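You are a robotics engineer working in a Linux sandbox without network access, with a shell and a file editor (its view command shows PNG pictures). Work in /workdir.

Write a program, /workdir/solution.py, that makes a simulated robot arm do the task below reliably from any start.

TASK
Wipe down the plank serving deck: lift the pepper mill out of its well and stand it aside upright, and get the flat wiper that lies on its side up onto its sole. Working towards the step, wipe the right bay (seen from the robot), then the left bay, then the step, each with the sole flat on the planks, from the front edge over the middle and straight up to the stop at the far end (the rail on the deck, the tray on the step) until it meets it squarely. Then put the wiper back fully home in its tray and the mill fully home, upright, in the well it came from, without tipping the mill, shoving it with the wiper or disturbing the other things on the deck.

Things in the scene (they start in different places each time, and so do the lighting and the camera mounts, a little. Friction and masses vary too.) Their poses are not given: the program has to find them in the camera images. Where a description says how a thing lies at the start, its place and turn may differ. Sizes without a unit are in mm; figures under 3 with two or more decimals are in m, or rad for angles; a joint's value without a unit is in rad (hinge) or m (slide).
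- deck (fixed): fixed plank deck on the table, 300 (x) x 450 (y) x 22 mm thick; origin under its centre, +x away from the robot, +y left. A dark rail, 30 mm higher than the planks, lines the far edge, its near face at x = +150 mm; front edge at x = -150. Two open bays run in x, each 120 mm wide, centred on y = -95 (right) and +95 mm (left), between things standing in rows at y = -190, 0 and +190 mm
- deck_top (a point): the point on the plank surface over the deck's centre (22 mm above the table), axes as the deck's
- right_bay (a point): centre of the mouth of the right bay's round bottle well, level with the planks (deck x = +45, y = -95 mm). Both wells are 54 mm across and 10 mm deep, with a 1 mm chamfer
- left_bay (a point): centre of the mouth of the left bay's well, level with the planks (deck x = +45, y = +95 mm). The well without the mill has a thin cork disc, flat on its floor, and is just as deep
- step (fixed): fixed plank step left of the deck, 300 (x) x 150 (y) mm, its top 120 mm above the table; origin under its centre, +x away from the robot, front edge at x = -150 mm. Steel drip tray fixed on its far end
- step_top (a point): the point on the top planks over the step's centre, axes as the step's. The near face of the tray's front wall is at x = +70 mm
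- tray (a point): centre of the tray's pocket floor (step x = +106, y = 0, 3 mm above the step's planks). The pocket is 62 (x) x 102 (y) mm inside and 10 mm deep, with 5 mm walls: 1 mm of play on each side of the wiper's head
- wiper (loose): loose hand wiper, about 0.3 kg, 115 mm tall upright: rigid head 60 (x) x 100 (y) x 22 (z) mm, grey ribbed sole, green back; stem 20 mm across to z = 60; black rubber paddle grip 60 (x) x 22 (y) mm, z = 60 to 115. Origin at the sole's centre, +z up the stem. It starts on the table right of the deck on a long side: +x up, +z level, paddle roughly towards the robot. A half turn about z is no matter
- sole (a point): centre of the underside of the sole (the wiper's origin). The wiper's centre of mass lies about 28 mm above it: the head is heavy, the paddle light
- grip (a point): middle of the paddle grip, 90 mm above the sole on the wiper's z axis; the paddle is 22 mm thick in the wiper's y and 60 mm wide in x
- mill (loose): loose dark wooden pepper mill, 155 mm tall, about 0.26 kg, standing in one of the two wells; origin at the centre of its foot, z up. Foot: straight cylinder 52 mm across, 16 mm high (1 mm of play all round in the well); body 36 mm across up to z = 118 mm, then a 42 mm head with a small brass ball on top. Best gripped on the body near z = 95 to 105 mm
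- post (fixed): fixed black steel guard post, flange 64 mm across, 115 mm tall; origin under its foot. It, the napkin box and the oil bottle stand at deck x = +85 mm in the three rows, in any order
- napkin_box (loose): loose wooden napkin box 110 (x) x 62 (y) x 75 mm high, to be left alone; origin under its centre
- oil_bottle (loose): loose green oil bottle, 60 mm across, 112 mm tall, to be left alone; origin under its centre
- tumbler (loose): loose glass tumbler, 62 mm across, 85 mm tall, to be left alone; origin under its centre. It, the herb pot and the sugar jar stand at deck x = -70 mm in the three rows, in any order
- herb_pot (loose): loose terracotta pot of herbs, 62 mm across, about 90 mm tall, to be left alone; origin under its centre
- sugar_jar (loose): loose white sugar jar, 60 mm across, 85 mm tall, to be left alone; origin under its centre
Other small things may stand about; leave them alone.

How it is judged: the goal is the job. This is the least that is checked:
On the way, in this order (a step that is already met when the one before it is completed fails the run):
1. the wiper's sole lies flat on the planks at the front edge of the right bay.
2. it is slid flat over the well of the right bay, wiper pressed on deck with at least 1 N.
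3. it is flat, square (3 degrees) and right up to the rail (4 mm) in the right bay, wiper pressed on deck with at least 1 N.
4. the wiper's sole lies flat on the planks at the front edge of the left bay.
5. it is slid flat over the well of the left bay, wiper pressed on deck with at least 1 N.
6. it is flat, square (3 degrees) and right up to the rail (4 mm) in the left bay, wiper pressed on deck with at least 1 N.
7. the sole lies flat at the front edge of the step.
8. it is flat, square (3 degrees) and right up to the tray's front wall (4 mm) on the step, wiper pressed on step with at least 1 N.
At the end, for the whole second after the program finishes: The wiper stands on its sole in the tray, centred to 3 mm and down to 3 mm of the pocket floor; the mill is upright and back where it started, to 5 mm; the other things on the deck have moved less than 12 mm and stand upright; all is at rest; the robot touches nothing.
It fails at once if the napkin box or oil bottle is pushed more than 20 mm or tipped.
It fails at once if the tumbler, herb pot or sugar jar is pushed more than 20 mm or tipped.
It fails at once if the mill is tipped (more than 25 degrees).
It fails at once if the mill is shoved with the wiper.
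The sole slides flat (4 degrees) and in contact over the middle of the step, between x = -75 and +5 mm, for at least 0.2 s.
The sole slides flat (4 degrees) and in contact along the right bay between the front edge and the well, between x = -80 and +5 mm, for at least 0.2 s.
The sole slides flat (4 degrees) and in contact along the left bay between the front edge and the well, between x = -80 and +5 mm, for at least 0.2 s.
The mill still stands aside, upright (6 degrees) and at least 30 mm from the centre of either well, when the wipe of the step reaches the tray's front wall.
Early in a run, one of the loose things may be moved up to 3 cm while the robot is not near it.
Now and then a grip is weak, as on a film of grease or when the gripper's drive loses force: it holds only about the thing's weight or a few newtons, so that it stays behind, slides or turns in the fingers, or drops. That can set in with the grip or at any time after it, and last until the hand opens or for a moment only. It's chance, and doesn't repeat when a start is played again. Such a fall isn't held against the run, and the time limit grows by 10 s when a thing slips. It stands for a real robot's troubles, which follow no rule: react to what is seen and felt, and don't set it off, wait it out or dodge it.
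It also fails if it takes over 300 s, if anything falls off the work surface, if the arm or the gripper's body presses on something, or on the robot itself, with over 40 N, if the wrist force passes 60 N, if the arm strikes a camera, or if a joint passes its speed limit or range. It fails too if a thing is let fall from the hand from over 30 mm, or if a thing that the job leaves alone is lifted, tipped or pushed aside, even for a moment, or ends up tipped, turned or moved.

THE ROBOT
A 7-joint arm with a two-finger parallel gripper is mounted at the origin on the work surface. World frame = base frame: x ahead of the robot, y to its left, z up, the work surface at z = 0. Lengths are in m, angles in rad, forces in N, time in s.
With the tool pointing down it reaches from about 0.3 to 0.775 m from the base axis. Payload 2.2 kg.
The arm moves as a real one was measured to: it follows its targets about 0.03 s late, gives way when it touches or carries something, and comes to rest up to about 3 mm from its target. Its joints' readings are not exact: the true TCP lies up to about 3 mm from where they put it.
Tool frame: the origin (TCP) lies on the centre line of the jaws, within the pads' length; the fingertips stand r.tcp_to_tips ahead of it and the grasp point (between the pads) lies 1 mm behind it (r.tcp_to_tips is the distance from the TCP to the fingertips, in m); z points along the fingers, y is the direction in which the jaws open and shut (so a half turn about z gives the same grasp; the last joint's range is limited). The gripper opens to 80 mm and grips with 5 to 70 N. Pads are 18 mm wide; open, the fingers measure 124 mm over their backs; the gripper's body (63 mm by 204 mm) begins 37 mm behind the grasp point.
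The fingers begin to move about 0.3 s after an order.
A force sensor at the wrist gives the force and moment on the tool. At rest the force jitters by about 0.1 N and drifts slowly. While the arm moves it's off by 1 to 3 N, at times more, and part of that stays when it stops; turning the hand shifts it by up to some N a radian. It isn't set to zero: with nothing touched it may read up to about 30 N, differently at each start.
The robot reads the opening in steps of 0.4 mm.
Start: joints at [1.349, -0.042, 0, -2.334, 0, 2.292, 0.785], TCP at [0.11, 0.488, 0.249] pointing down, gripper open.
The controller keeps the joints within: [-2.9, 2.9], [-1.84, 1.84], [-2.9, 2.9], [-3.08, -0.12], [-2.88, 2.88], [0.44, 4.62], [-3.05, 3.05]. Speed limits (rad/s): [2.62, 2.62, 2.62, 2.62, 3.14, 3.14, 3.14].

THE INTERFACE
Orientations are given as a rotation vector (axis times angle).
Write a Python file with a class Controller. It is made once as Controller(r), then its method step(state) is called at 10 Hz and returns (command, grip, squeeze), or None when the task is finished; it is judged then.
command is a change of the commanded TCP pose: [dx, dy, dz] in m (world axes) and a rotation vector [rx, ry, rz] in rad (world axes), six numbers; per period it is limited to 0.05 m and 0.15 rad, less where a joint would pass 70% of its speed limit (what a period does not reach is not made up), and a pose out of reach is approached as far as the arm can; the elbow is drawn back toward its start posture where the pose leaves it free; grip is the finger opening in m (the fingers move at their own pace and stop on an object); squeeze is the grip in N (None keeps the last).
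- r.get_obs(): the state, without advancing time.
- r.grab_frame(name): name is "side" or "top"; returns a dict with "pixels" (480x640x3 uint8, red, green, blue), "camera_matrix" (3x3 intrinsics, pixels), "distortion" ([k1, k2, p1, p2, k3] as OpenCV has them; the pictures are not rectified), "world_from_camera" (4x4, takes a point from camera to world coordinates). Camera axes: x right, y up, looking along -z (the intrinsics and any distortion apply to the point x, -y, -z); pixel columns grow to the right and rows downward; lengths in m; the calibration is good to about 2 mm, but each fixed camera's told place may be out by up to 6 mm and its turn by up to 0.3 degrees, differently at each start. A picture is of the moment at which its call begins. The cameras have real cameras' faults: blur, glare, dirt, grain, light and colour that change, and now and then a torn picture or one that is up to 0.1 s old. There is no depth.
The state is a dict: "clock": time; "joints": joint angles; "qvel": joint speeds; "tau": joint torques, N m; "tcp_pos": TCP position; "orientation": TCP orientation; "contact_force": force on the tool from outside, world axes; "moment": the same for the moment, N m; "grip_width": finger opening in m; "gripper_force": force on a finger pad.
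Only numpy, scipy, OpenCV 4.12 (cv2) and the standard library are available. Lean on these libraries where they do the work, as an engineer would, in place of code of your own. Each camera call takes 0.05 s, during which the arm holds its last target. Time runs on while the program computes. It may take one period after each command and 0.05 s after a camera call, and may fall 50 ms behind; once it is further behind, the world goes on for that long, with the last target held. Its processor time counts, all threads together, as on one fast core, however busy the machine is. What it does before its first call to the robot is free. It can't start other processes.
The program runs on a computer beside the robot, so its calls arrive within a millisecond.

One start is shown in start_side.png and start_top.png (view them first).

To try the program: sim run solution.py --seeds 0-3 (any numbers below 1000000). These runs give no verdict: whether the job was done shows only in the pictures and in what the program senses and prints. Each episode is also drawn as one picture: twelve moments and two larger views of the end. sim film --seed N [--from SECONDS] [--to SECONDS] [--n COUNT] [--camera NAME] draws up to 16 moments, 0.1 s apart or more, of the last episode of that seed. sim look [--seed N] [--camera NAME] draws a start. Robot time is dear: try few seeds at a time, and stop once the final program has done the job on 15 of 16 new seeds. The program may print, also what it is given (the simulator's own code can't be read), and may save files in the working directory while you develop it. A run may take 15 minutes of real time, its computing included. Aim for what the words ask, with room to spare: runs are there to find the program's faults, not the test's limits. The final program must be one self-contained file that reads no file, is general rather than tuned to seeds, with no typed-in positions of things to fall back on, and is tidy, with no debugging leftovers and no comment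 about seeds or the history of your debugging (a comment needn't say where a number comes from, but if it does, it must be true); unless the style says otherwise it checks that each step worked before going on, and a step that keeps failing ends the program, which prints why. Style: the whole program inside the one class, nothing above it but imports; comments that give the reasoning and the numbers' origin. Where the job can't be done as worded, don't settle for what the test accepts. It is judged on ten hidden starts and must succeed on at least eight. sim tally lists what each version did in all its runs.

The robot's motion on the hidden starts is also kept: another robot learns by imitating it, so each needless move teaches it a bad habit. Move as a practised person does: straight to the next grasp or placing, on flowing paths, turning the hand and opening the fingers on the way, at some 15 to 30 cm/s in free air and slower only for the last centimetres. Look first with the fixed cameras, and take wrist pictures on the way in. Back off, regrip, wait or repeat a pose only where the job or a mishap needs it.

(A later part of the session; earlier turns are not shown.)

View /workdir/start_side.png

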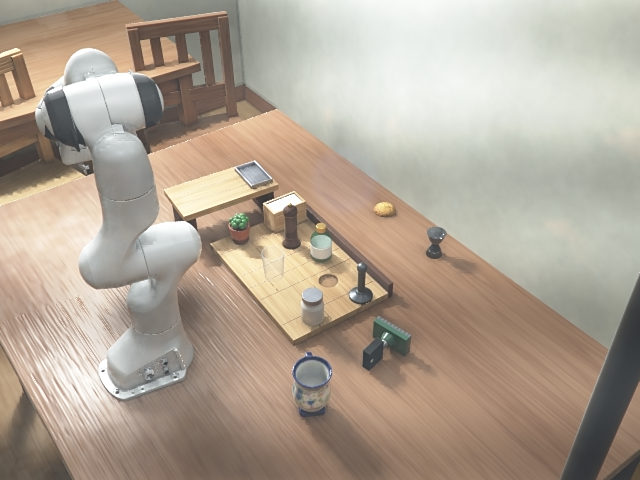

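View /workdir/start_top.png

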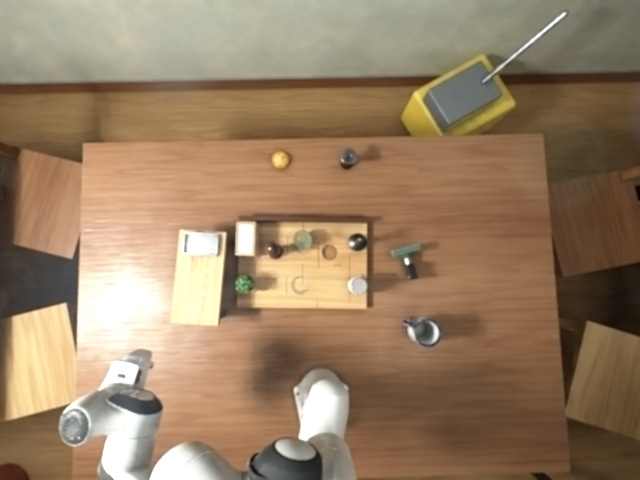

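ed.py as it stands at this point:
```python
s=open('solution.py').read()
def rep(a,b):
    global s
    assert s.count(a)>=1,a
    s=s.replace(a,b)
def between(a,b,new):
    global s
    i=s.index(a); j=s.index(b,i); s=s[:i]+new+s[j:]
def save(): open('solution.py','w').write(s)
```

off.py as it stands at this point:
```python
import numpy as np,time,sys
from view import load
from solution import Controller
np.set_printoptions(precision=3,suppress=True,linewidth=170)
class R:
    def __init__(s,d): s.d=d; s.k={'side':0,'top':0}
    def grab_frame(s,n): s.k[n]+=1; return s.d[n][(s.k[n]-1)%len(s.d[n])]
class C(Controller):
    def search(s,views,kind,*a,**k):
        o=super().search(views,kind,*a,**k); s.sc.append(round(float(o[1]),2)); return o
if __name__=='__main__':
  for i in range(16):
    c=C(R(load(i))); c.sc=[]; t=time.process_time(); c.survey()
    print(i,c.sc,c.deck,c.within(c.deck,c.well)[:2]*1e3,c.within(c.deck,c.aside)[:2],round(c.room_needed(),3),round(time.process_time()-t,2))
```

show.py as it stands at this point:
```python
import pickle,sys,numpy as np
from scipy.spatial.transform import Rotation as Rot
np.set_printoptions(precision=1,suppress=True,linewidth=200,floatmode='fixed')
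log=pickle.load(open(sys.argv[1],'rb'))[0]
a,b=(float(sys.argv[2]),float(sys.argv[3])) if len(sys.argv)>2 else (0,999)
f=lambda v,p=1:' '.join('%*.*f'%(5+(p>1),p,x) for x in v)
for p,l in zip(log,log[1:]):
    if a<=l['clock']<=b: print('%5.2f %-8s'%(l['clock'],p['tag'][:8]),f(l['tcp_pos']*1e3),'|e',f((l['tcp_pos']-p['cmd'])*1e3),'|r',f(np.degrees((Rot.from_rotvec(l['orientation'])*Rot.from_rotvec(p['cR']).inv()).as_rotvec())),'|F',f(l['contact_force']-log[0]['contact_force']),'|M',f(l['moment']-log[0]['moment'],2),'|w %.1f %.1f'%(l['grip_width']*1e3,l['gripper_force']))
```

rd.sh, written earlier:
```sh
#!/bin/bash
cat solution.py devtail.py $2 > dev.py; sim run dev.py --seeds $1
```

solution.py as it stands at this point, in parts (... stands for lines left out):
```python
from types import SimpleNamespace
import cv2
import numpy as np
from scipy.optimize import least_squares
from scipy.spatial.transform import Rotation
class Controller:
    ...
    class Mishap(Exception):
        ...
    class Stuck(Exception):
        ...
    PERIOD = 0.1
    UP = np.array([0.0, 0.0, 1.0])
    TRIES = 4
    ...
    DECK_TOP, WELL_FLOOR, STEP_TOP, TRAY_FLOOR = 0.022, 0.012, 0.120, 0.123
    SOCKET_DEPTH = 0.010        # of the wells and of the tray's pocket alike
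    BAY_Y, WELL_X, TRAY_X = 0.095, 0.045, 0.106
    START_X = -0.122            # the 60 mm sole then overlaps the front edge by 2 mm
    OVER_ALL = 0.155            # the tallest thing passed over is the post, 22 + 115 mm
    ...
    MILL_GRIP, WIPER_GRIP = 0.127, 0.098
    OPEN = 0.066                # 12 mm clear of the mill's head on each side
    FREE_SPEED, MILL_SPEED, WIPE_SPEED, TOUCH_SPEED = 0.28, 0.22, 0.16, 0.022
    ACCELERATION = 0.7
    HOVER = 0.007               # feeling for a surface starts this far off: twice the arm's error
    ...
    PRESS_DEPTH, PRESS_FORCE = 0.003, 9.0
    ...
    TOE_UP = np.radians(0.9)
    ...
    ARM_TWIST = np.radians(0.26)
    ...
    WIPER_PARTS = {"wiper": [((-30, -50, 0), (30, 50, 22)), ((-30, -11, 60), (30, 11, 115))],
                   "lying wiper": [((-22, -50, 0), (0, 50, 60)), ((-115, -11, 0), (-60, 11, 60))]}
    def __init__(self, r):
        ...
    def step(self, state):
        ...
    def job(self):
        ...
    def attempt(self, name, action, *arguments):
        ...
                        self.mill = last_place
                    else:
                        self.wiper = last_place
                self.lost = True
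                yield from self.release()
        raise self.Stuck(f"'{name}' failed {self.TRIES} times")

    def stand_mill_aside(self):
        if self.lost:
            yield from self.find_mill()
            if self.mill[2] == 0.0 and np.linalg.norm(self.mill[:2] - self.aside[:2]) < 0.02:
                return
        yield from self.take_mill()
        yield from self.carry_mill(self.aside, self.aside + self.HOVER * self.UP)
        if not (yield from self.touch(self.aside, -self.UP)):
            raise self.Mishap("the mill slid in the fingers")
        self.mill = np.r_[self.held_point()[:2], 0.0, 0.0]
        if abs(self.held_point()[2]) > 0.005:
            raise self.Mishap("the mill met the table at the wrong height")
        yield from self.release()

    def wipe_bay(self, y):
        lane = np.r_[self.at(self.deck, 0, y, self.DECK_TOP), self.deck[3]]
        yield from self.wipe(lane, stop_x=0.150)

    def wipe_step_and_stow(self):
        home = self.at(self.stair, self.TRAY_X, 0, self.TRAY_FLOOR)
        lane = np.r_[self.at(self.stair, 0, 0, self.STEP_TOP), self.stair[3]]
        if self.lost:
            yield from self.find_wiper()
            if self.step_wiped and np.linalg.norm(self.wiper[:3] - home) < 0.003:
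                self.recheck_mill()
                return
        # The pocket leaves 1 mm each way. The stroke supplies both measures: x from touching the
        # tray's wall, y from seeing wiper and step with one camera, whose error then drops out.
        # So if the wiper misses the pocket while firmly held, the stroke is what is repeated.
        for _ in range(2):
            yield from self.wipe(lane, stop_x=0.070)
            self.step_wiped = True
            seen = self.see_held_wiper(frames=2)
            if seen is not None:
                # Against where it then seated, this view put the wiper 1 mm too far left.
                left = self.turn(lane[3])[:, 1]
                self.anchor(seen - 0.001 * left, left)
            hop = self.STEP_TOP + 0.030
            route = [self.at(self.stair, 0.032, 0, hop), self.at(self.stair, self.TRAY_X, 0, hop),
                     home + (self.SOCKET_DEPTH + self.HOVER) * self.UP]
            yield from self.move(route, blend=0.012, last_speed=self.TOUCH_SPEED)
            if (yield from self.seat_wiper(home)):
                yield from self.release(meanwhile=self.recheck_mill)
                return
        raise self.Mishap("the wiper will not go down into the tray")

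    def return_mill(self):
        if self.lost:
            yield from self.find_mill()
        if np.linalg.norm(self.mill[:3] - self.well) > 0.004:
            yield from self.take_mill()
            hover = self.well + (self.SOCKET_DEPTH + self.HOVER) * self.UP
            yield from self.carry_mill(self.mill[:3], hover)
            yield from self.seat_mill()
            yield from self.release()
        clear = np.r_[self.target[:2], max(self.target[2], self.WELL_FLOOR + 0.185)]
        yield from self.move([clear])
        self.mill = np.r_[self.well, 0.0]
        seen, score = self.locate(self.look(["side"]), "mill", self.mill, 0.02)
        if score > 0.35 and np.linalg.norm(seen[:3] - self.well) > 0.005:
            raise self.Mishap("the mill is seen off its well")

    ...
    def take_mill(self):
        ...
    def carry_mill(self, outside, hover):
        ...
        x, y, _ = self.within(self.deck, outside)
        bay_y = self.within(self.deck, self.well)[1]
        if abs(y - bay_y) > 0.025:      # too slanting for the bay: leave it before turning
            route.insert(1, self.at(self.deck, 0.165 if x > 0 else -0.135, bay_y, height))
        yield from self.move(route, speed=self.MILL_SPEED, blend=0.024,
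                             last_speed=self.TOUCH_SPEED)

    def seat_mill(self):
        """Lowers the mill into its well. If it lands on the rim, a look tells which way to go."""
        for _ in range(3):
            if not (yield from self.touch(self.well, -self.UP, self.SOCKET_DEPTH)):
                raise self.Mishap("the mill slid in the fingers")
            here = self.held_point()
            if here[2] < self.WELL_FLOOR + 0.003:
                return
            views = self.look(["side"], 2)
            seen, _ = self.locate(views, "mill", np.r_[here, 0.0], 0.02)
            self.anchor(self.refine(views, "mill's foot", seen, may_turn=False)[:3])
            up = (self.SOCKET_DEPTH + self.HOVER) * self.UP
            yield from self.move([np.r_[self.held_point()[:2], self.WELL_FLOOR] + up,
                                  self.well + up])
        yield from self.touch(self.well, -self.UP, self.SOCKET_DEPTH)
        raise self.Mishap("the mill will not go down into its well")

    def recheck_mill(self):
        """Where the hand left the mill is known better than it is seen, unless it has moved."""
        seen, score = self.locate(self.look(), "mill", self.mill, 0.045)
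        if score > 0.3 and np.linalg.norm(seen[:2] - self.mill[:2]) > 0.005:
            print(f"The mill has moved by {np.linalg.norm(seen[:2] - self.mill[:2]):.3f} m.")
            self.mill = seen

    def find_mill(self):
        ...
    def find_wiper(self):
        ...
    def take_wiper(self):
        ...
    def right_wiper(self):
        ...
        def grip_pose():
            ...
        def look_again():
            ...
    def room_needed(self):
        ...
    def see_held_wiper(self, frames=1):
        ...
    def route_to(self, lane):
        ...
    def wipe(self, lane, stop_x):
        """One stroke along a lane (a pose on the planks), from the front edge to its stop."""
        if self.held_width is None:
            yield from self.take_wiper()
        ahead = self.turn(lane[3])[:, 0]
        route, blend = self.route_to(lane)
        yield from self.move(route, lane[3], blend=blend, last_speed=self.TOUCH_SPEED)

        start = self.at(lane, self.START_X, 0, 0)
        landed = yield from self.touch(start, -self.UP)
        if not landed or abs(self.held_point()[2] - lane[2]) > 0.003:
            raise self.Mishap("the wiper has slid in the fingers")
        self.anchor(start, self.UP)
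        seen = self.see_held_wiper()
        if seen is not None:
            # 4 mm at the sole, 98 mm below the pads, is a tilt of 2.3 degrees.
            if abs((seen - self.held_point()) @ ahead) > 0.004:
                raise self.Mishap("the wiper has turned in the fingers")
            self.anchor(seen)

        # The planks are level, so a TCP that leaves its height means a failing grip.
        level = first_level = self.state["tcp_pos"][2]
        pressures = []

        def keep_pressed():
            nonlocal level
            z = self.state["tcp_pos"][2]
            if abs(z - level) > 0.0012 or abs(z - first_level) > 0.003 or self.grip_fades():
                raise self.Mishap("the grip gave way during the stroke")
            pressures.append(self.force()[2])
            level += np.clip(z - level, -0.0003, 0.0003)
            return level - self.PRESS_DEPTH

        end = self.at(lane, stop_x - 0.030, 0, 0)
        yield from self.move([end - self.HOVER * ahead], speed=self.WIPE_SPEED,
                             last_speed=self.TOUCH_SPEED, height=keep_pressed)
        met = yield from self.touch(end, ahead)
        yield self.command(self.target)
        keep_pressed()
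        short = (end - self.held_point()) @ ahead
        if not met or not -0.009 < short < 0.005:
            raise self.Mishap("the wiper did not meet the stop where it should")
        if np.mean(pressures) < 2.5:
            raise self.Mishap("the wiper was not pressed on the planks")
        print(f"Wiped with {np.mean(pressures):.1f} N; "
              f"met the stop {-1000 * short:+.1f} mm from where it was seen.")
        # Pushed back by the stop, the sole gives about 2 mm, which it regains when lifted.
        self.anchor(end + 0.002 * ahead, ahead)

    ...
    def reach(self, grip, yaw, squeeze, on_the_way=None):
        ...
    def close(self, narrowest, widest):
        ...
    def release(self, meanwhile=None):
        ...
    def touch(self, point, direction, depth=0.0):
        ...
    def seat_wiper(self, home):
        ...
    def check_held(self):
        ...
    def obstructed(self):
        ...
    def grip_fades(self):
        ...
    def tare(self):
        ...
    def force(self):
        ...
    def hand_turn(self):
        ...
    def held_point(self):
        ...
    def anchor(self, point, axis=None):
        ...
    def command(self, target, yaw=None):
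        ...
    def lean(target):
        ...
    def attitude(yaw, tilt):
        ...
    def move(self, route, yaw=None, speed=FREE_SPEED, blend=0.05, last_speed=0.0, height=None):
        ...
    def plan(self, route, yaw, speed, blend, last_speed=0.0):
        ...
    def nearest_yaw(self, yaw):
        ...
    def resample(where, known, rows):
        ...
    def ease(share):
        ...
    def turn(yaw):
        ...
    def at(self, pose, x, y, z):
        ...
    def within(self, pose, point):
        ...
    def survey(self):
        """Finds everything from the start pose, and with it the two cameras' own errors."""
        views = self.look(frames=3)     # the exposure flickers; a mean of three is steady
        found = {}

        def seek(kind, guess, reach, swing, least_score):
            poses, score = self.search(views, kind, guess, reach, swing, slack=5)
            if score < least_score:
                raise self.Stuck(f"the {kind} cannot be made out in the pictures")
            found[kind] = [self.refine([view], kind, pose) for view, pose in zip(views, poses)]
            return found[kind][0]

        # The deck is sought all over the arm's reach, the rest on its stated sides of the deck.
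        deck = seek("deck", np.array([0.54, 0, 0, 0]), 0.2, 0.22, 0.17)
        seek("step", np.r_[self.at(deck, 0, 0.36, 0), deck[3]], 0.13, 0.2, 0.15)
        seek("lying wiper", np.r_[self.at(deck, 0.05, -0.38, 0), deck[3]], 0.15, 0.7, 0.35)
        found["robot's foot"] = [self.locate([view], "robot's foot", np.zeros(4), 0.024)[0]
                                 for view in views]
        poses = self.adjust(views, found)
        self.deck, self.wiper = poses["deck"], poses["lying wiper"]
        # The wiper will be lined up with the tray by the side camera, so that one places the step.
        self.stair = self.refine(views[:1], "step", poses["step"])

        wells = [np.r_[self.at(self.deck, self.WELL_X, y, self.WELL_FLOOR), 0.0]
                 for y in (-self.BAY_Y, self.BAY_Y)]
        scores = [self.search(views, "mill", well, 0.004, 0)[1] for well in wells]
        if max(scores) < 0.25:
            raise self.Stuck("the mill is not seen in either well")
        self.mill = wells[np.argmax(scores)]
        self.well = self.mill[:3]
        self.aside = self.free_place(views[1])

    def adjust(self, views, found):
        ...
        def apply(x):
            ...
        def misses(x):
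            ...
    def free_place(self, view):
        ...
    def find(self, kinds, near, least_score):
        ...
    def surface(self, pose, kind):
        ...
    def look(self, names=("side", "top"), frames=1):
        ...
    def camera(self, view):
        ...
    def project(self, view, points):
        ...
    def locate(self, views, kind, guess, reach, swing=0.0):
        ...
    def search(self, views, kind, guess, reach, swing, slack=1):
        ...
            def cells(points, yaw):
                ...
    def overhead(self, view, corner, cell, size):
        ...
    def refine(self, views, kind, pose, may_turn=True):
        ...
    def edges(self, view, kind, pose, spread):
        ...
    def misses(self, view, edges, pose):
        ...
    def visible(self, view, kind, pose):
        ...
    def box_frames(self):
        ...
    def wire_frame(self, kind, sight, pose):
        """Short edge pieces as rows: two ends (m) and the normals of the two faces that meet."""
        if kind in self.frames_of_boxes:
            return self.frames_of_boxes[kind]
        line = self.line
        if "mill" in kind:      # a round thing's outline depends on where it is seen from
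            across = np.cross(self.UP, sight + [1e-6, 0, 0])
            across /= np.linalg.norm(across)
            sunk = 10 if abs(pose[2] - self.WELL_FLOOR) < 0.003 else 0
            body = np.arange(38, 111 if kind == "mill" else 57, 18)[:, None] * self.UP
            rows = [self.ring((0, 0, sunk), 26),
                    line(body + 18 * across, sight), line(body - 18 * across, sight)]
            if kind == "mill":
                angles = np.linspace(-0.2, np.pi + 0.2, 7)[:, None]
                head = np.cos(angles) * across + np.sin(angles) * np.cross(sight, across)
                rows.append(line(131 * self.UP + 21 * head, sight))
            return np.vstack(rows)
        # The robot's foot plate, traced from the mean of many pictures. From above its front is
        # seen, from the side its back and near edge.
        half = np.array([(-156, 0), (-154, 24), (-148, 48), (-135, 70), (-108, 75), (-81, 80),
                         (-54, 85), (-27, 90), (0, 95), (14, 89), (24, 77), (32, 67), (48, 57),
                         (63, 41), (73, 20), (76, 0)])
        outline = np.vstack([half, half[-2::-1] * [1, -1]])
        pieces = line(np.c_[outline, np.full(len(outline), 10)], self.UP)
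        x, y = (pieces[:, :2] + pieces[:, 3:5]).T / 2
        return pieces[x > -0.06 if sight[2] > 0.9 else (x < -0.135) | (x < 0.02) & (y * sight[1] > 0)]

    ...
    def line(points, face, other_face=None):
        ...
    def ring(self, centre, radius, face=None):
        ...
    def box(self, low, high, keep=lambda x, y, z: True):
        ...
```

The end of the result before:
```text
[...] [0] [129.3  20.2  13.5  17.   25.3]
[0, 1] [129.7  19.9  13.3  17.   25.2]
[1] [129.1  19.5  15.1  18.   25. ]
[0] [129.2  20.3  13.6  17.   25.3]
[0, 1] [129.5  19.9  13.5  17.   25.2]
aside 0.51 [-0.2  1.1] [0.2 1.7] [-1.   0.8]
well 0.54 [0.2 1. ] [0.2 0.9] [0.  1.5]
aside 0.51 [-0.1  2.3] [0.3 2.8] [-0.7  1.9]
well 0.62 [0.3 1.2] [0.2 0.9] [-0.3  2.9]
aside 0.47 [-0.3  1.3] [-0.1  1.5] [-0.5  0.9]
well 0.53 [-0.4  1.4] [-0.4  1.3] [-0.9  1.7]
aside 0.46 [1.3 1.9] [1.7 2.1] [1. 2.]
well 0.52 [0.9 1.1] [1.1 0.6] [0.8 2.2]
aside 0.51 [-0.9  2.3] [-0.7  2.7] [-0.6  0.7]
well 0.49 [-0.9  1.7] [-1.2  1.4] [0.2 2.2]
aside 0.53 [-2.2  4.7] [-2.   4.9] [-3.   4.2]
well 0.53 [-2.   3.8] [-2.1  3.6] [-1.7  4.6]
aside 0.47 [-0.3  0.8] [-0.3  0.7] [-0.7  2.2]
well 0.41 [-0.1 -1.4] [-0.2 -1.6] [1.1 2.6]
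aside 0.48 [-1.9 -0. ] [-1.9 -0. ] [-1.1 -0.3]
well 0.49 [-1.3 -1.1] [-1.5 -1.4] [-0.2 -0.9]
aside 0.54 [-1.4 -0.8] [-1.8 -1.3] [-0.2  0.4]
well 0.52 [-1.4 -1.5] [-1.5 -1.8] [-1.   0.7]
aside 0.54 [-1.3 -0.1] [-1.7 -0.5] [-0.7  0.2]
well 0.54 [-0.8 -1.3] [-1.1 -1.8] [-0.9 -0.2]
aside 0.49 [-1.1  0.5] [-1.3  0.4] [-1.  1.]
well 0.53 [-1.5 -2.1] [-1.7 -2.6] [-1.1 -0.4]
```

```bash
cd /workdir && cp solution.py sol_v9.py && cat > e1.py <<'E'
from ed import *
between('''        if "mill" in kind:      # a round''','''        # The robot's foot plate''','''        if "mill" in kind:
            # A round thing's outline depends on where it is seen from. These sizes were fitted to
            # the pictures, where blur takes 1 mm off the stated radii; the head is an ellipsoid.
            across = np.cross(self.UP, sight + [1e-6, 0, 0])
            across /= np.linalg.norm(across)
            sunk = 10 if abs(pose[2] - self.WELL_FLOOR) < 0.003 else 0
            body = np.arange(38, 111 if kind == "mill" else 93, 18)[:, None] * self.UP
            rows = [self.ring((0, 0, sunk), 25.2),
                    line(body + 17 * across, sight), line(body - 17 * across, sight)]
            if kind == "mill":      # the head of a held mill is hidden
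                angles = np.linspace(-0.2, np.pi + 0.2, 7)[:, None]
                crown = np.linalg.norm(sight * [13.5, 13.5, 20]) * np.cross(sight, across)
                head = 20 * np.cos(angles) * across + np.sin(angles) * crown
                rows.append(line(129.5 * self.UP + head, sight))
            return np.vstack(rows)
''')
between('''    def stand_mill_aside(self):''','''    def wipe_bay''','''    def stand_mill_aside(self):
        if self.lost:
            yield from self.find_mill()
        if np.linalg.norm(self.mill[:3] - self.aside) > 0.02:
            yield from self.take_mill()
            yield from self.set_mill_aside()
            yield from self.release()

''')
rep('''            yield from self.seat_mill()
            yield from self.release()
''','''            if not (yield from self.seat_mill()):
                yield from self.set_mill_aside()    # let go of on the rim, it would topple
                raise self.Mishap("the mill will not go down into its well")
            yield from self.release()
''')
between('''    def seat_mill(self):''','''    def recheck_mill''','''    def set_mill_aside(self):
        yield from self.carry_mill(self.aside, self.aside + self.HOVER * self.UP)
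        landed = yield from self.touch(self.aside, -self.UP)
        if not landed or abs(self.held_point()[2]) > 0.005:
            raise self.Mishap("the mill has slid in the fingers")
        self.mill = np.r_[self.held_point()[:2], 0.0, 0.0]

    def seat_mill(self):
        """Lowers the mill into its well; True once it is in.

        If it lands on the rim, a look tells which way to go. Failing that, it is tried at spots
        round about, 3.2 mm apart: play and chamfer forgive 2 mm, so these leave no gaps.
        """
        around = [self.well + radius * self.turn((k + half) * np.pi / 3)[:, 0]
                  for radius, half in ((0.0032, 0), (0.0055, 0.5), (0.0064, 0)) for k in range(6)]
        hop = (self.SOCKET_DEPTH + 0.005) * self.UP
        for k, spot in enumerate([self.well, self.well, *around]):
            if k > 0:
                yield from self.move([np.r_[self.held_point()[:2], spot[2]] + hop, spot + hop])
            if not (yield from self.touch(spot, -self.UP, self.SOCKET_DEPTH)):
                raise self.Mishap("the mill has slid in the fingers")
            if self.held_point()[2] < self.WELL_FLOOR + 0.005:
                return True
            if k == 0:
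                views = self.look(["side"], 2)
                # A mill that has slipped down in the fingers stops the hand high even when home.
                seen, _ = self.locate(views, "held mill", np.r_[self.well, 0.0], 0.025)
                if np.linalg.norm(seen[:3] - self.well) < 0.004:
                    return True
                on_rim = np.r_[self.well[:2], self.DECK_TOP, 0.0]
                self.anchor(self.locate(views, "held mill", on_rim, 0.015)[0][:3])
        return False

''')
rep('''        # Pushed back by the stop, the sole gives about 2 mm, which it regains when lifted.
        self.anchor(end + 0.002 * ahead, ahead)
''','''        self.anchor(end, ahead)
''')
rep('''            seen = self.see_held_wiper(frames=2)
            if seen is not None:
                # Against where it then seated, this view put the wiper 1 mm too far left.
                left = self.turn(lane[3])[:, 1]
''','''            ahead, left, _ = self.turn(lane[3]).T
            # Pushed back by the wall, the sole gives about 2 mm, which it regains when lifted.
            self.anchor(self.held_point() + 0.002 * ahead)
            seen = self.see_held_wiper(frames=2)
            if seen is not None:
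                # Against where it then seated, this view put the wiper 1 mm too far left.
''')
rep("self.well = self.mill[:3]\n","self.well = self.mill[:3].copy()\n")
save()
E
python3 e1.py
sed -i 's/t=self.state\[.clock.\]; yield from super().seat_mill()/t=self.state["clock"]; ok=yield from super().seat_mill()/; s/^\(        print(.   . seat mill.*\)$/\1; return ok/' devtail.py
python3 off.py
cat > f2.py <<'E'
Dev=Controller
class Controller(Dev):
    # the mill is regripped off-centre
    def recheck_mill(self):
        super().recheck_mill(); a=self.deck[0]*1e4; self.mill=self.mill+[.007*np.cos(a),.007*np.sin(a),0,0]; print('   . off',np.cos(a)*7,np.sin(a)*7)
E
./rd.sh 11-14 f2.py | grep -v "Wiped\|done$\|drawn\|stroke"
```

```text
0 [0.28, 0.38, 0.62, 0.51, 0.58, 0.22, 0.61] [0.48  0.101 0.    0.095] [45. 95.] [0.21  0.095] 0.0 0.97
1 [0.3, 0.45, 0.71, 0.61, 0.59, 0.24, 0.56] [ 0.508 -0.05   0.    -0.094] [45. 95.] [0.21  0.095] 0.0 1.14
2 [0.33, 0.46, 0.73, 0.61, 0.43, 0.53, 0.33] [ 0.547 -0.042  0.    -0.08 ] [ 45. -95.] [-0.24  -0.095] 0.0 1.2
3 [0.28, 0.42, 0.65, 0.57, 0.52, 0.53, 0.15] [ 0.509  0.082  0.    -0.042] [ 45. -95.] [ 0.21  -0.095] 0.0 1.2
4 [0.33, 0.49, 0.7, 0.58, 0.49, 0.22, 0.51] [ 0.499 -0.03   0.     0.022] [45. 95.] [0.21  0.095] 0.0 1.2
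5 [0.33, 0.43, 0.68, 0.57, 0.42, 0.57, 0.22] [ 0.533  0.027  0.    -0.077] [ 45. -95.] [ 0.21  -0.095] 0.0 1.2
6 [0.29, 0.44, 0.78, 0.59, 0.52, 0.3, 0.53] [ 0.438 -0.08   0.    -0.022] [45. 95.] [0.21  0.095] 0.0 1.18
7 [0.32, 0.46, 0.72, 0.61, 0.55, 0.61, 0.24] [ 0.446  0.025  0.    -0.05 ] [ 45. -95.] [ 0.21  -0.095] 0.0 1.18
8 [0.33, 0.47, 0.71, 0.6, 0.54, 0.26, 0.54] [ 0.442 -0.012  0.     0.06 ] [45. 95.] [0.21  0.095] 0.0 1.19
9 [0.28, 0.39, 0.61, 0.59, 0.51, 0.25, 0.49] [0.454 0.083 0.    0.059] [45. 95.] [0.21  0.105] 0.0 1.19
10 [0.33, 0.43, 0.66, 0.56, 0.5, 0.26, 0.53] [ 0.474 -0.035  0.    -0.066] [45. 95.] [0.21  0.095] 0.0 1.19
11 [0.26, 0.5, 0.7, 0.6, 0.53, 0.52, 0.27] [ 0.482  0.082  0.    -0.043] [ 45. -95.] [ 0.21 -0.1 ] 0.0 1.22
12 [0.28, 0.21, 0.54, 0.58, 0.51, 0.29, 0.41] [ 0.514  0.089  0.    -0.087] [45. 95.] [0.21 0.09] 0.0 1.18
13 [0.26, 0.46, 0.68, 0.58, 0.58, 0.27, 0.49] [ 0.461  0.127  0.    -0.057] [45. 95.] [0.21  0.095] 0.0 1.18
14 [0.28, 0.45, 0.64, 0.56, 0.51, 0.24, 0.53] [ 0.445 -0.08   0.     0.079] [45. 95.] [0.21  0.095] 0.0 1.21
15 [0.31, 0.49, 0.69, 0.57, 0.54, 0.54, 0.27] [ 0.51   0.096  0.    -0.088] [ 45. -95.] [ 0.21  -0.095] 0.0 1.22
seed 11: ran (42.32 s, 1.02 s of it while the program computed)
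  peaks (forces smoothed over 0.04 s; joint_speed as a share of its limit): {'wrist_N': 10.94, 'joint_speed': 0.45}
  printed:
       . deck [ 0.514  0.089  0.    -0.087] step [ 0.471  0.423  0.    -0.128] wiper [ 0.081 -0.371  0.   ] -0.01 well [0.045 0.095 0.012] aside [0.21 0.09 0.  ]
       . 9.4 lying wiper 1 score 0.71 d [0.  0.2 0.  0.1] hand [0. 0. 0.]
       . 13.5 wiper 1 score 0.65 d [1.4 1.4 0.  0. ] hand [-3.8  1.1 97.8]
       . 16.8 wiper 1 score 0.45 d [-0.8  0.1  0.   0. ] hand [-2.5 -0.4 97.4]
       . 22.4 wiper 1 score 0.44 d [0.9 0.1 0.  0. ] hand [-4.7 -0.4 97.4]
       . 28.0 wiper 1 score 0.44 d [ 0.9 -0.1  0.   0. ] hand [-5.2 -0.6 97.6]
       . 30.2 wiper 1 score 0.49 d [-1.5 -0.7  0.   0. ] hand [-3.7 -0.6 97.6]
       . seat True 0.9 s [0.7 0.3 0.4] [-0.1 -1.3  6. ]
       . 32.5 mill 2 score 0.47 d [-0.3  0.7  0.   0. ] hand [0. 0. 0.]
       . off 1.5727252065994548 6.821036242721974
       . 38.1 held mill 1 score 0.58 d [-2.1 -5.2  0.   0. ] hand [  0.8   0.  127.1]
       . 38.1 held mill 1 score 0.64 d [-2.1 -5.1  0.   0. ] hand [  0.8   0.  127.1]
       . seat mill 1.9 s [0.4 0.1 1.5] [-0.5 -0.3  4.8]
       . 41.0 mill 1 score 0.64 d [ 0.5 -2.1  0.   0. ] hand [0. 0. 0.]
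    Finished.
    logs/1799223517303649501.pkl q4min -2.83 q4max -1.25
seed 12: ran (40.28 s, 0.97 s of it while the program computed)
  peaks (forces smoothed over 0.04 s; joint_speed as a share of its limit): {'wrist_N': 12.76, 'joint_speed': 0.36}
  printed:
       . deck [ 0.461  0.127  0.    -0.057] step [ 0.416  0.448  0.    -0.098] wiper [ 0.041 -0.341  0.   ] 0.17 well [0.045 0.095 0.012] aside [0.21  0.095 0.   ]
       . 9.2 lying wiper 1 score 0.75 d [ 0.1  0.1  0.  -0. ] hand [0. 0. 0.]
       . 13.2 wiper 1 score 0.61 d [0.1 3.1 0.  0. ] hand [-4.2  1.  97.9]
       . 16.4 wiper 1 score 0.54 d [-1.9 -0.1  0.   0. ] hand [-3.8 -2.1 97.6]
       . 21.9 wiper 1 score 0.49 d [ 0.1 -0.3  0.   0. ] hand [-6.6 -1.9 97.6]
       . 27.5 wiper 1 score 0.64 d [-0.1 -1.5  0.   0. ] hand [-7.2 -1.6 97.9]
       . 29.6 wiper 1 score 0.63 d [-1.5  0.7  0.   0. ] hand [-6.2 -0.1 97.9]
       . seat True 0.9 s [0.7 0.4 0.3] [ 0.1 -1.3  6.5]
       . 31.9 mill 2 score 0.48 d [-2.  -0.2  0.   0. ] hand [0. 0. 0.]
       . off -1.8169110371559745 -6.760091292509355
       . 37.4 held mill 1 score 0.52 d [-2.  -1.2  0.   0. ] hand [  0.6   1.3 127.2]
       . seat mill 0.5 s [0.2 0.4 8.7] [-1.  -0.4  5.8]
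       . 38.9 mill 1 score 0.10 d [ 3.  10.5  0.   0. ] hand [0. 0. 0.]
    Finished.
    logs/1799223516177020222.pkl q4min -2.96 q4max -1.53
seed 13: ran (59.08 s, 0.97 s of it while the program computed)
  peaks (forces smoothed over 0.04 s; joint_speed as a share of its limit): {'wrist_N': 12.16, 'joint_speed': 0.37}
  printed:
       . deck [ 0.482  0.082  0.    -0.043] step [ 0.421  0.415  0.    -0.1  ] wiper [ 0.084 -0.367  0.   ] 0.33 well [ 0.045 -0.095  0.012] aside [ 0.21 -0.1   0.  ]
       . 9.3 lying wiper 1 score 0.78 d [-0.  0.  0.  0.] hand [0. 0. 0.]
       . 13.3 wiper 1 score 0.63 d [4.1 0.8 0.  0. ] hand [-4.4  0.9 97.7]
       . 16.7 wiper 1 score 0.54 d [0.4 2.  0.  0. ] hand [-0.2  1.4 97.3]
       . 22.2 wiper 1 score 0.52 d [0.9 0.3 0.  0. ] hand [-0.9 -0.6 97.3]
       . 27.9 wiper 1 score 0.61 d [1.3 0.3 0.  0. ] hand [-1.  -1.  97.5]
       . 30.0 wiper 1 score 0.60 d [-1.9 -0.6  0.   0. ] hand [ 1.  -1.4 97.5]
       . seat True 0.9 s [0.8 0.3 0.4] [-0.  -1.5  6.9]
       . 32.3 mill 2 score 0.51 d [-1.5 -1.   0.   0. ] hand [0. 0. 0.]
       . off -6.116959732953162 -3.403351822164377
       . 38.5 held mill 1 score 0.56 d [ 2.7 -3.   0.   0. ] hand [  0.8   1.3 127. ]
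       . 38.5 held mill 1 score 0.55 d [ 1.9 -2.9  0.   0. ] hand [  0.8   1.3 127. ]
       . seat mill 18.2 s [-2.7 -5.7  0.2] [-1.3  0.9  7.2]
       . 57.7 mill 1 score 0.48 d [-0.8 -2.   0.   0. ] hand [0. 0. 0.]
    Finished.
    logs/1799223526956390304.pkl q4min -2.93 q4max -1.64
seed 14: ran (64.01 s, 8.06 s of it while the program computed)
  peaks (forces smoothed over 0.04 s; joint_speed as a share of its limit): {'wrist_N': 13.17, 'joint_speed': 0.48}
  printed:
       . deck [ 0.445 -0.08   0.     0.079] step [0.37  0.238 0.    0.099] wiper [ 0.086 -0.373  0.   ] 0.24 well [0.045 0.095 0.012] aside [0.21  0.095 0.   ]
       . 9.7 lying wiper 1 score 0.68 d [0.1 0.1 0.  0. ] hand [0. 0. 0.]
    14.0 s, right bay: no firm grasp (the fingers are 11 mm apart)
       . 14.8 wiper 1 score 0.25 d [-25.7   3.3   0.   12.6] hand [0. 0. 0.]
       . 18.3 wiper 2 score 0.28 d [-42.5 174.5   0.   24.4] hand [0. 0. 0.]
       . 18.3 wiper 2 score 0.26 d [-43.  174.6   0.   26.1] hand [0. 0. 0.]
       . 18.3 wiper 2 score 0.21 d [-201.7  180.6    0.    24. ] hand [0. 0. 0.]
       . 18.3 lying wiper 2 score 0.64 d [-27.8  -5.4   0.    0.9] hand [0. 0. 0.]
       . 18.3 lying wiper 2 score 0.44 d [-43.7 -16.8   0.    1.9] hand [0. 0. 0.]
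       . 18.3 lying wiper 2 score 0.24 d [-195.   189.3    0.    42.3] hand [0. 0. 0.]
       . 27.3 lying wiper 1 score 0.68 d [0.1 0.2 0.  0.1] hand [0. 0. 0.]
       . 31.4 wiper 1 score 0.63 d [1.4 4.8 0.  0. ] hand [-4.4  0.8 97.7]
       . 34.7 wiper 1 score 0.46 d [-2.3 -1.   0.   0. ] hand [-1.6 -3.2 97.2]
       . 40.3 wiper 1 score 0.46 d [0.6 0.4 0.  0. ] hand [-5.2 -2.4 97. ]
       . 45.9 wiper 1 score 0.53 d [-0.9 -0.7  0.   0. ] hand [-5.6 -2.7 96.7]
       . 48.1 wiper 1 score 0.58 d [-0.7 -1.   0.   0. ] hand [-5.9 -2.2 96.7]
       . seat True 0.9 s [0.7 0.1 0.6] [-0.2 -0.3  6.7]
       . 50.4 mill 2 score 0.49 d [-1.2  0.3  0.   0. ] hand [0. 0. 0.]
       . off -5.791370612745567 3.9319240106882827
       . 55.9 held mill 1 score 0.56 d [ 2.6 -3.7  0.   0. ] hand [  0.6   0.3 127.2]
       . 55.9 held mill 1 score 0.57 d [ 2.2 -3.6  0.   0. ] hand [  0.6   0.3 127.2]
       . seat mill 5.8 s [-2.6  0.   0.4] [-0.7 -0.4  7.4]
       . 62.7 mill 1 score 0.57 d [-1.7 -2.6  0.   0. ] hand [0. 0. 0.]
    Finished.
    logs/1799223545757281290.pkl q4min -3.02 q4max -1.25
4 run
```

```bash
cd /workdir && python3 show.py logs/1799223545757281290.pkl 10.6 14.6
```

```text
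10.62 reach    465.1 -472.8  98.9 |e  -1.6   1.8   3.6 |r  -0.1   0.4  -0.1 |F  -0.2  -0.1   0.4 |M   0.02  -0.01  -0.02 |w 56.1 0.0
10.72 reach    465.6 -472.4  79.9 |e  -1.1   2.3   3.1 |r  -0.1   0.4  -0.0 |F   0.5   0.7  -0.8 |M   0.03  -0.00  -0.03 |w 56.1 0.0
10.82 reach    465.4 -472.6  64.8 |e  -1.3   2.1   2.9 |r  -0.1   0.3  -0.0 |F   0.5   0.4  -0.2 |M   0.02   0.00  -0.03 |w 56.1 0.0
10.92 reach    465.3 -472.9  52.4 |e  -1.4   1.8   2.1 |r  -0.0   0.2  -0.1 |F  -0.4   0.8   0.3 |M   0.00   0.01  -0.03 |w 56.1 0.0
11.02 reach    465.7 -472.8  43.2 |e  -1.0   1.8   0.9 |r   0.0   0.1  -0.1 |F   0.2   0.8  -0.1 |M   0.01   0.01  -0.04 |w 56.1 0.0
11.12 reach    466.0 -472.8  37.8 |e  -0.7   1.8   0.5 |r   0.0   0.1  -0.0 |F   0.2   0.3  -0.0 |M   0.01  -0.01  -0.02 |w 56.1 0.0
11.22 reach    466.0 -473.0  35.3 |e  -0.7   1.6   0.3 |r   0.0   0.1   0.0 |F  -0.3   0.4  -0.1 |M   0.00   0.01  -0.02 |w 56.1 0.0
11.32 reach    466.0 -473.2  34.6 |e  -0.7   1.5   0.6 |r   0.0   0.1   0.0 |F  -0.2   0.4  -0.0 |M  -0.01   0.01  -0.02 |w 56.1 0.0
11.42 close    466.1 -473.2  34.5 |e  -0.6   1.5   0.5 |r   0.0   0.1   0.0 |F  -0.3   0.3   0.0 |M   0.02   0.01  -0.02 |w 56.1 0.0
11.52 close    466.2 -473.2  34.5 |e  -0.5   1.5   0.5 |r   0.0   0.1   0.0 |F  -0.3   0.1  -0.0 |M   0.01  -0.00  -0.04 |w 49.8 0.0
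11.62 close    466.2 -473.2  34.4 |e  -0.5   1.5   0.4 |r   0.0   0.1   0.0 |F   0.0   0.1   0.2 |M   0.00  -0.01  -0.03 |w 40.3 0.0
11.72 close    466.1 -473.2  34.4 |e  -0.5   1.4   0.4 |r   0.0   0.1   0.0 |F  -0.3   0.3   0.3 |M  -0.00   0.01  -0.02 |w 30.4 0.0
11.82 close    466.1 -473.4  34.4 |e  -0.6   1.2   0.4 |r  -0.0   0.1  -0.0 |F   0.0  -0.2  -0.2 |M  -0.06  -0.01  -0.04 |w 22.5 4.9
11.92 right_wi 466.4 -473.6  34.6 |e  -1.0   0.9  -1.5 |r  -0.0   0.0  -0.0 |F  -0.8   0.3  -1.0 |M  -0.00   0.13  -0.01 |w 22.5 4.9
12.02 right_wi 468.6 -473.7  37.3 |e  -1.2  -0.0  -4.8 |r  -0.2  -0.1  -0.0 |F  -0.9  -0.7  -1.2 |M  -0.10   0.02  -0.09 |w 22.1 5.0
12.12 right_wi 472.8 -472.3  46.0 |e  -1.4  -0.1  -4.8 |r  -0.1  -0.2   0.0 |F  -0.7   0.4  -1.0 |M   0.02   0.04  -0.02 |w 22.1 5.0
12.22 right_wi 478.8 -470.3  58.1 |e  -2.3  -0.3  -3.1 |r  -0.1  -0.2   0.0 |F  -0.4   0.5  -0.7 |M  -0.01   0.07  -0.02 |w 21.7 5.0
12.32 right_wi 487.5 -467.4  69.6 |e  -3.1  -0.5  -2.6 |r  -0.1  -0.3   0.0 |F  -0.3   0.3   0.2 |M  -0.03   0.04  -0.04 |w 17.8 0.0
12.42 right_wi 499.3 -463.1  80.0 |e  -3.4  -0.2  -2.7 |r  -0.1  -0.3   0.1 |F  -0.6   0.1  -0.4 |M  -0.02   0.03  -0.03 |w 2.8 0.0
12.52 right_wi 512.8 -458.0  89.7 |e  -4.0   0.3  -1.6 |r  -0.1  -0.3   0.1 |F   0.2  -0.3   0.6 |M  -0.02   0.03  -0.03 |w 0.4 0.0
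12.62 right_wi 527.5 -452.4  98.2 |e  -4.7   0.9   0.5 |r  -0.1  -0.3   0.1 |F  -0.8   0.4   1.1 |M  -0.01   0.01  -0.03 |w 0.4 0.0
12.72 right_wi 543.0 -447.1 102.5 |e  -4.7   1.2   1.2 |r  -0.0  -0.3   0.1 |F   0.1   0.3   0.0 |M  -0.01   0.01  -0.04 |w 0.4 0.0
12.82 right_wi 557.9 -442.2 103.1 |e  -4.2   1.4   0.5 |r  -0.0  -0.2   0.1 |F   0.4   0.2   0.2 |M   0.01  -0.01  -0.04 |w 0.4 0.0
12.92 right_wi 571.0 -438.1 102.2 |e  -3.4   1.5   0.4 |r  -0.0  -0.2   0.1 |F  -0.6   0.6   0.1 |M   0.01  -0.02  -0.05 |w 0.4 0.0
13.02 right_wi 581.4 -434.9 100.8 |e  -2.6   1.6   0.6 |r  -0.0  -0.2   0.1 |F  -0.2   1.0  -0.4 |M   0.01  -0.03  -0.03 |w 0.4 0.0
13.12 right_wi 588.5 -432.9  98.9 |e  -1.5   1.6   0.2 |r  -0.0  -0.1   0.0 |F  -0.0   0.5  -0.0 |M   0.02  -0.04  -0.03 |w 0.4 0.0
13.22 right_wi 592.0 -432.3  97.5 |e  -0.2   1.5  -0.5 |r  -0.0  -0.1   0.0 |F   0.1   0.6  -0.0 |M   0.02  -0.04  -0.02 |w 0.4 0.0
13.32 right_wi 592.3 -432.6  97.5 |e   0.1   1.2  -0.5 |r  -0.1  -0.1   0.0 |F  -0.6   0.3   0.2 |M   0.01  -0.01  -0.02 |w 6.7 0.0
13.42 right_wi 592.2 -433.0  97.6 |e  -0.0   0.8  -0.4 |r  -0.1  -0.1   0.0 |F  -0.7   0.5  -0.4 |M  -0.01   0.01  -0.03 |w 16.2 0.0
13.52 right_wi 592.1 -433.0  97.6 |e  -0.1   0.8  -0.4 |r  -0.1  -0.1   0.0 |F  -0.3   0.3   0.1 |M   0.02  -0.01  -0.01 |w 24.9 0.0
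13.62 close    592.2 -432.8  97.6 |e   0.0   1.0  -0.4 |r  -0.1  -0.1   0.0 |F  -0.2   0.4   0.0 |M   0.03  -0.01  -0.01 |w 26.9 0.0
13.72 close    592.2 -432.9  97.6 |e  -0.0   0.9  -0.4 |r  -0.1  -0.1   0.0 |F   0.1   0.2  -0.1 |M  -0.01   0.00  -0.01 |w 26.9 0.0
13.82 close    592.1 -432.9  97.6 |e  -0.1   0.9  -0.4 |r  -0.1  -0.1   0.0 |F  -0.1   0.3  -0.2 |M   0.01  -0.01  -0.03 |w 26.9 0.0
13.92 close    592.2 -432.9  97.5 |e  -0.0   0.9  -0.5 |r  -0.1  -0.1   0.0 |F  -0.2   0.2  -0.3 |M   0.01  -0.01  -0.03 |w 20.9 0.0
14.02 close    592.2 -432.9  97.5 |e  -0.0   0.9  -0.5 |r  -0.1  -0.1   0.0 |F  -0.3   0.4  -0.1 |M   0.01  -0.01  -0.02 |w 11.5 0.0
14.12 release  592.4 -432.6  97.5 |e   0.2   0.3  -0.0 |r  -0.1  -0.1   0.0 |F  -0.3   0.2  -0.0 |M  -0.01   0.01  -0.03 |w 2.4 0.0
14.22 release  592.6 -432.1  97.4 |e   0.4   0.8  -0.1 |r  -0.1  -0.1   0.0 |F   0.1   0.4  -0.1 |M   0.02  -0.00  -0.04 |w 0.4 0.0
14.32 release  592.6 -432.1  97.4 |e   0.4   0.7  -0.1 |r  -0.1  -0.0   0.0 |F  -0.0   0.4  -0.1 |M   0.02  -0.01  -0.03 |w 0.4 0.0
14.42 release  592.5 -432.3  97.4 |e   0.3   0.6  -0.1 |r  -0.1  -0.1   0.0 |F  -0.1   0.3  -0.1 |M   0.01   0.01  -0.02 |w 6.7 0.0
14.52 release  592.5 -432.3  97.4 |e   0.3   0.6  -0.2 |r  -0.1  -0.1   0.0 |F  -0.2   0.2  -0.2 |M   0.00   0.01  -0.03 |w 16.2 0.0
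```

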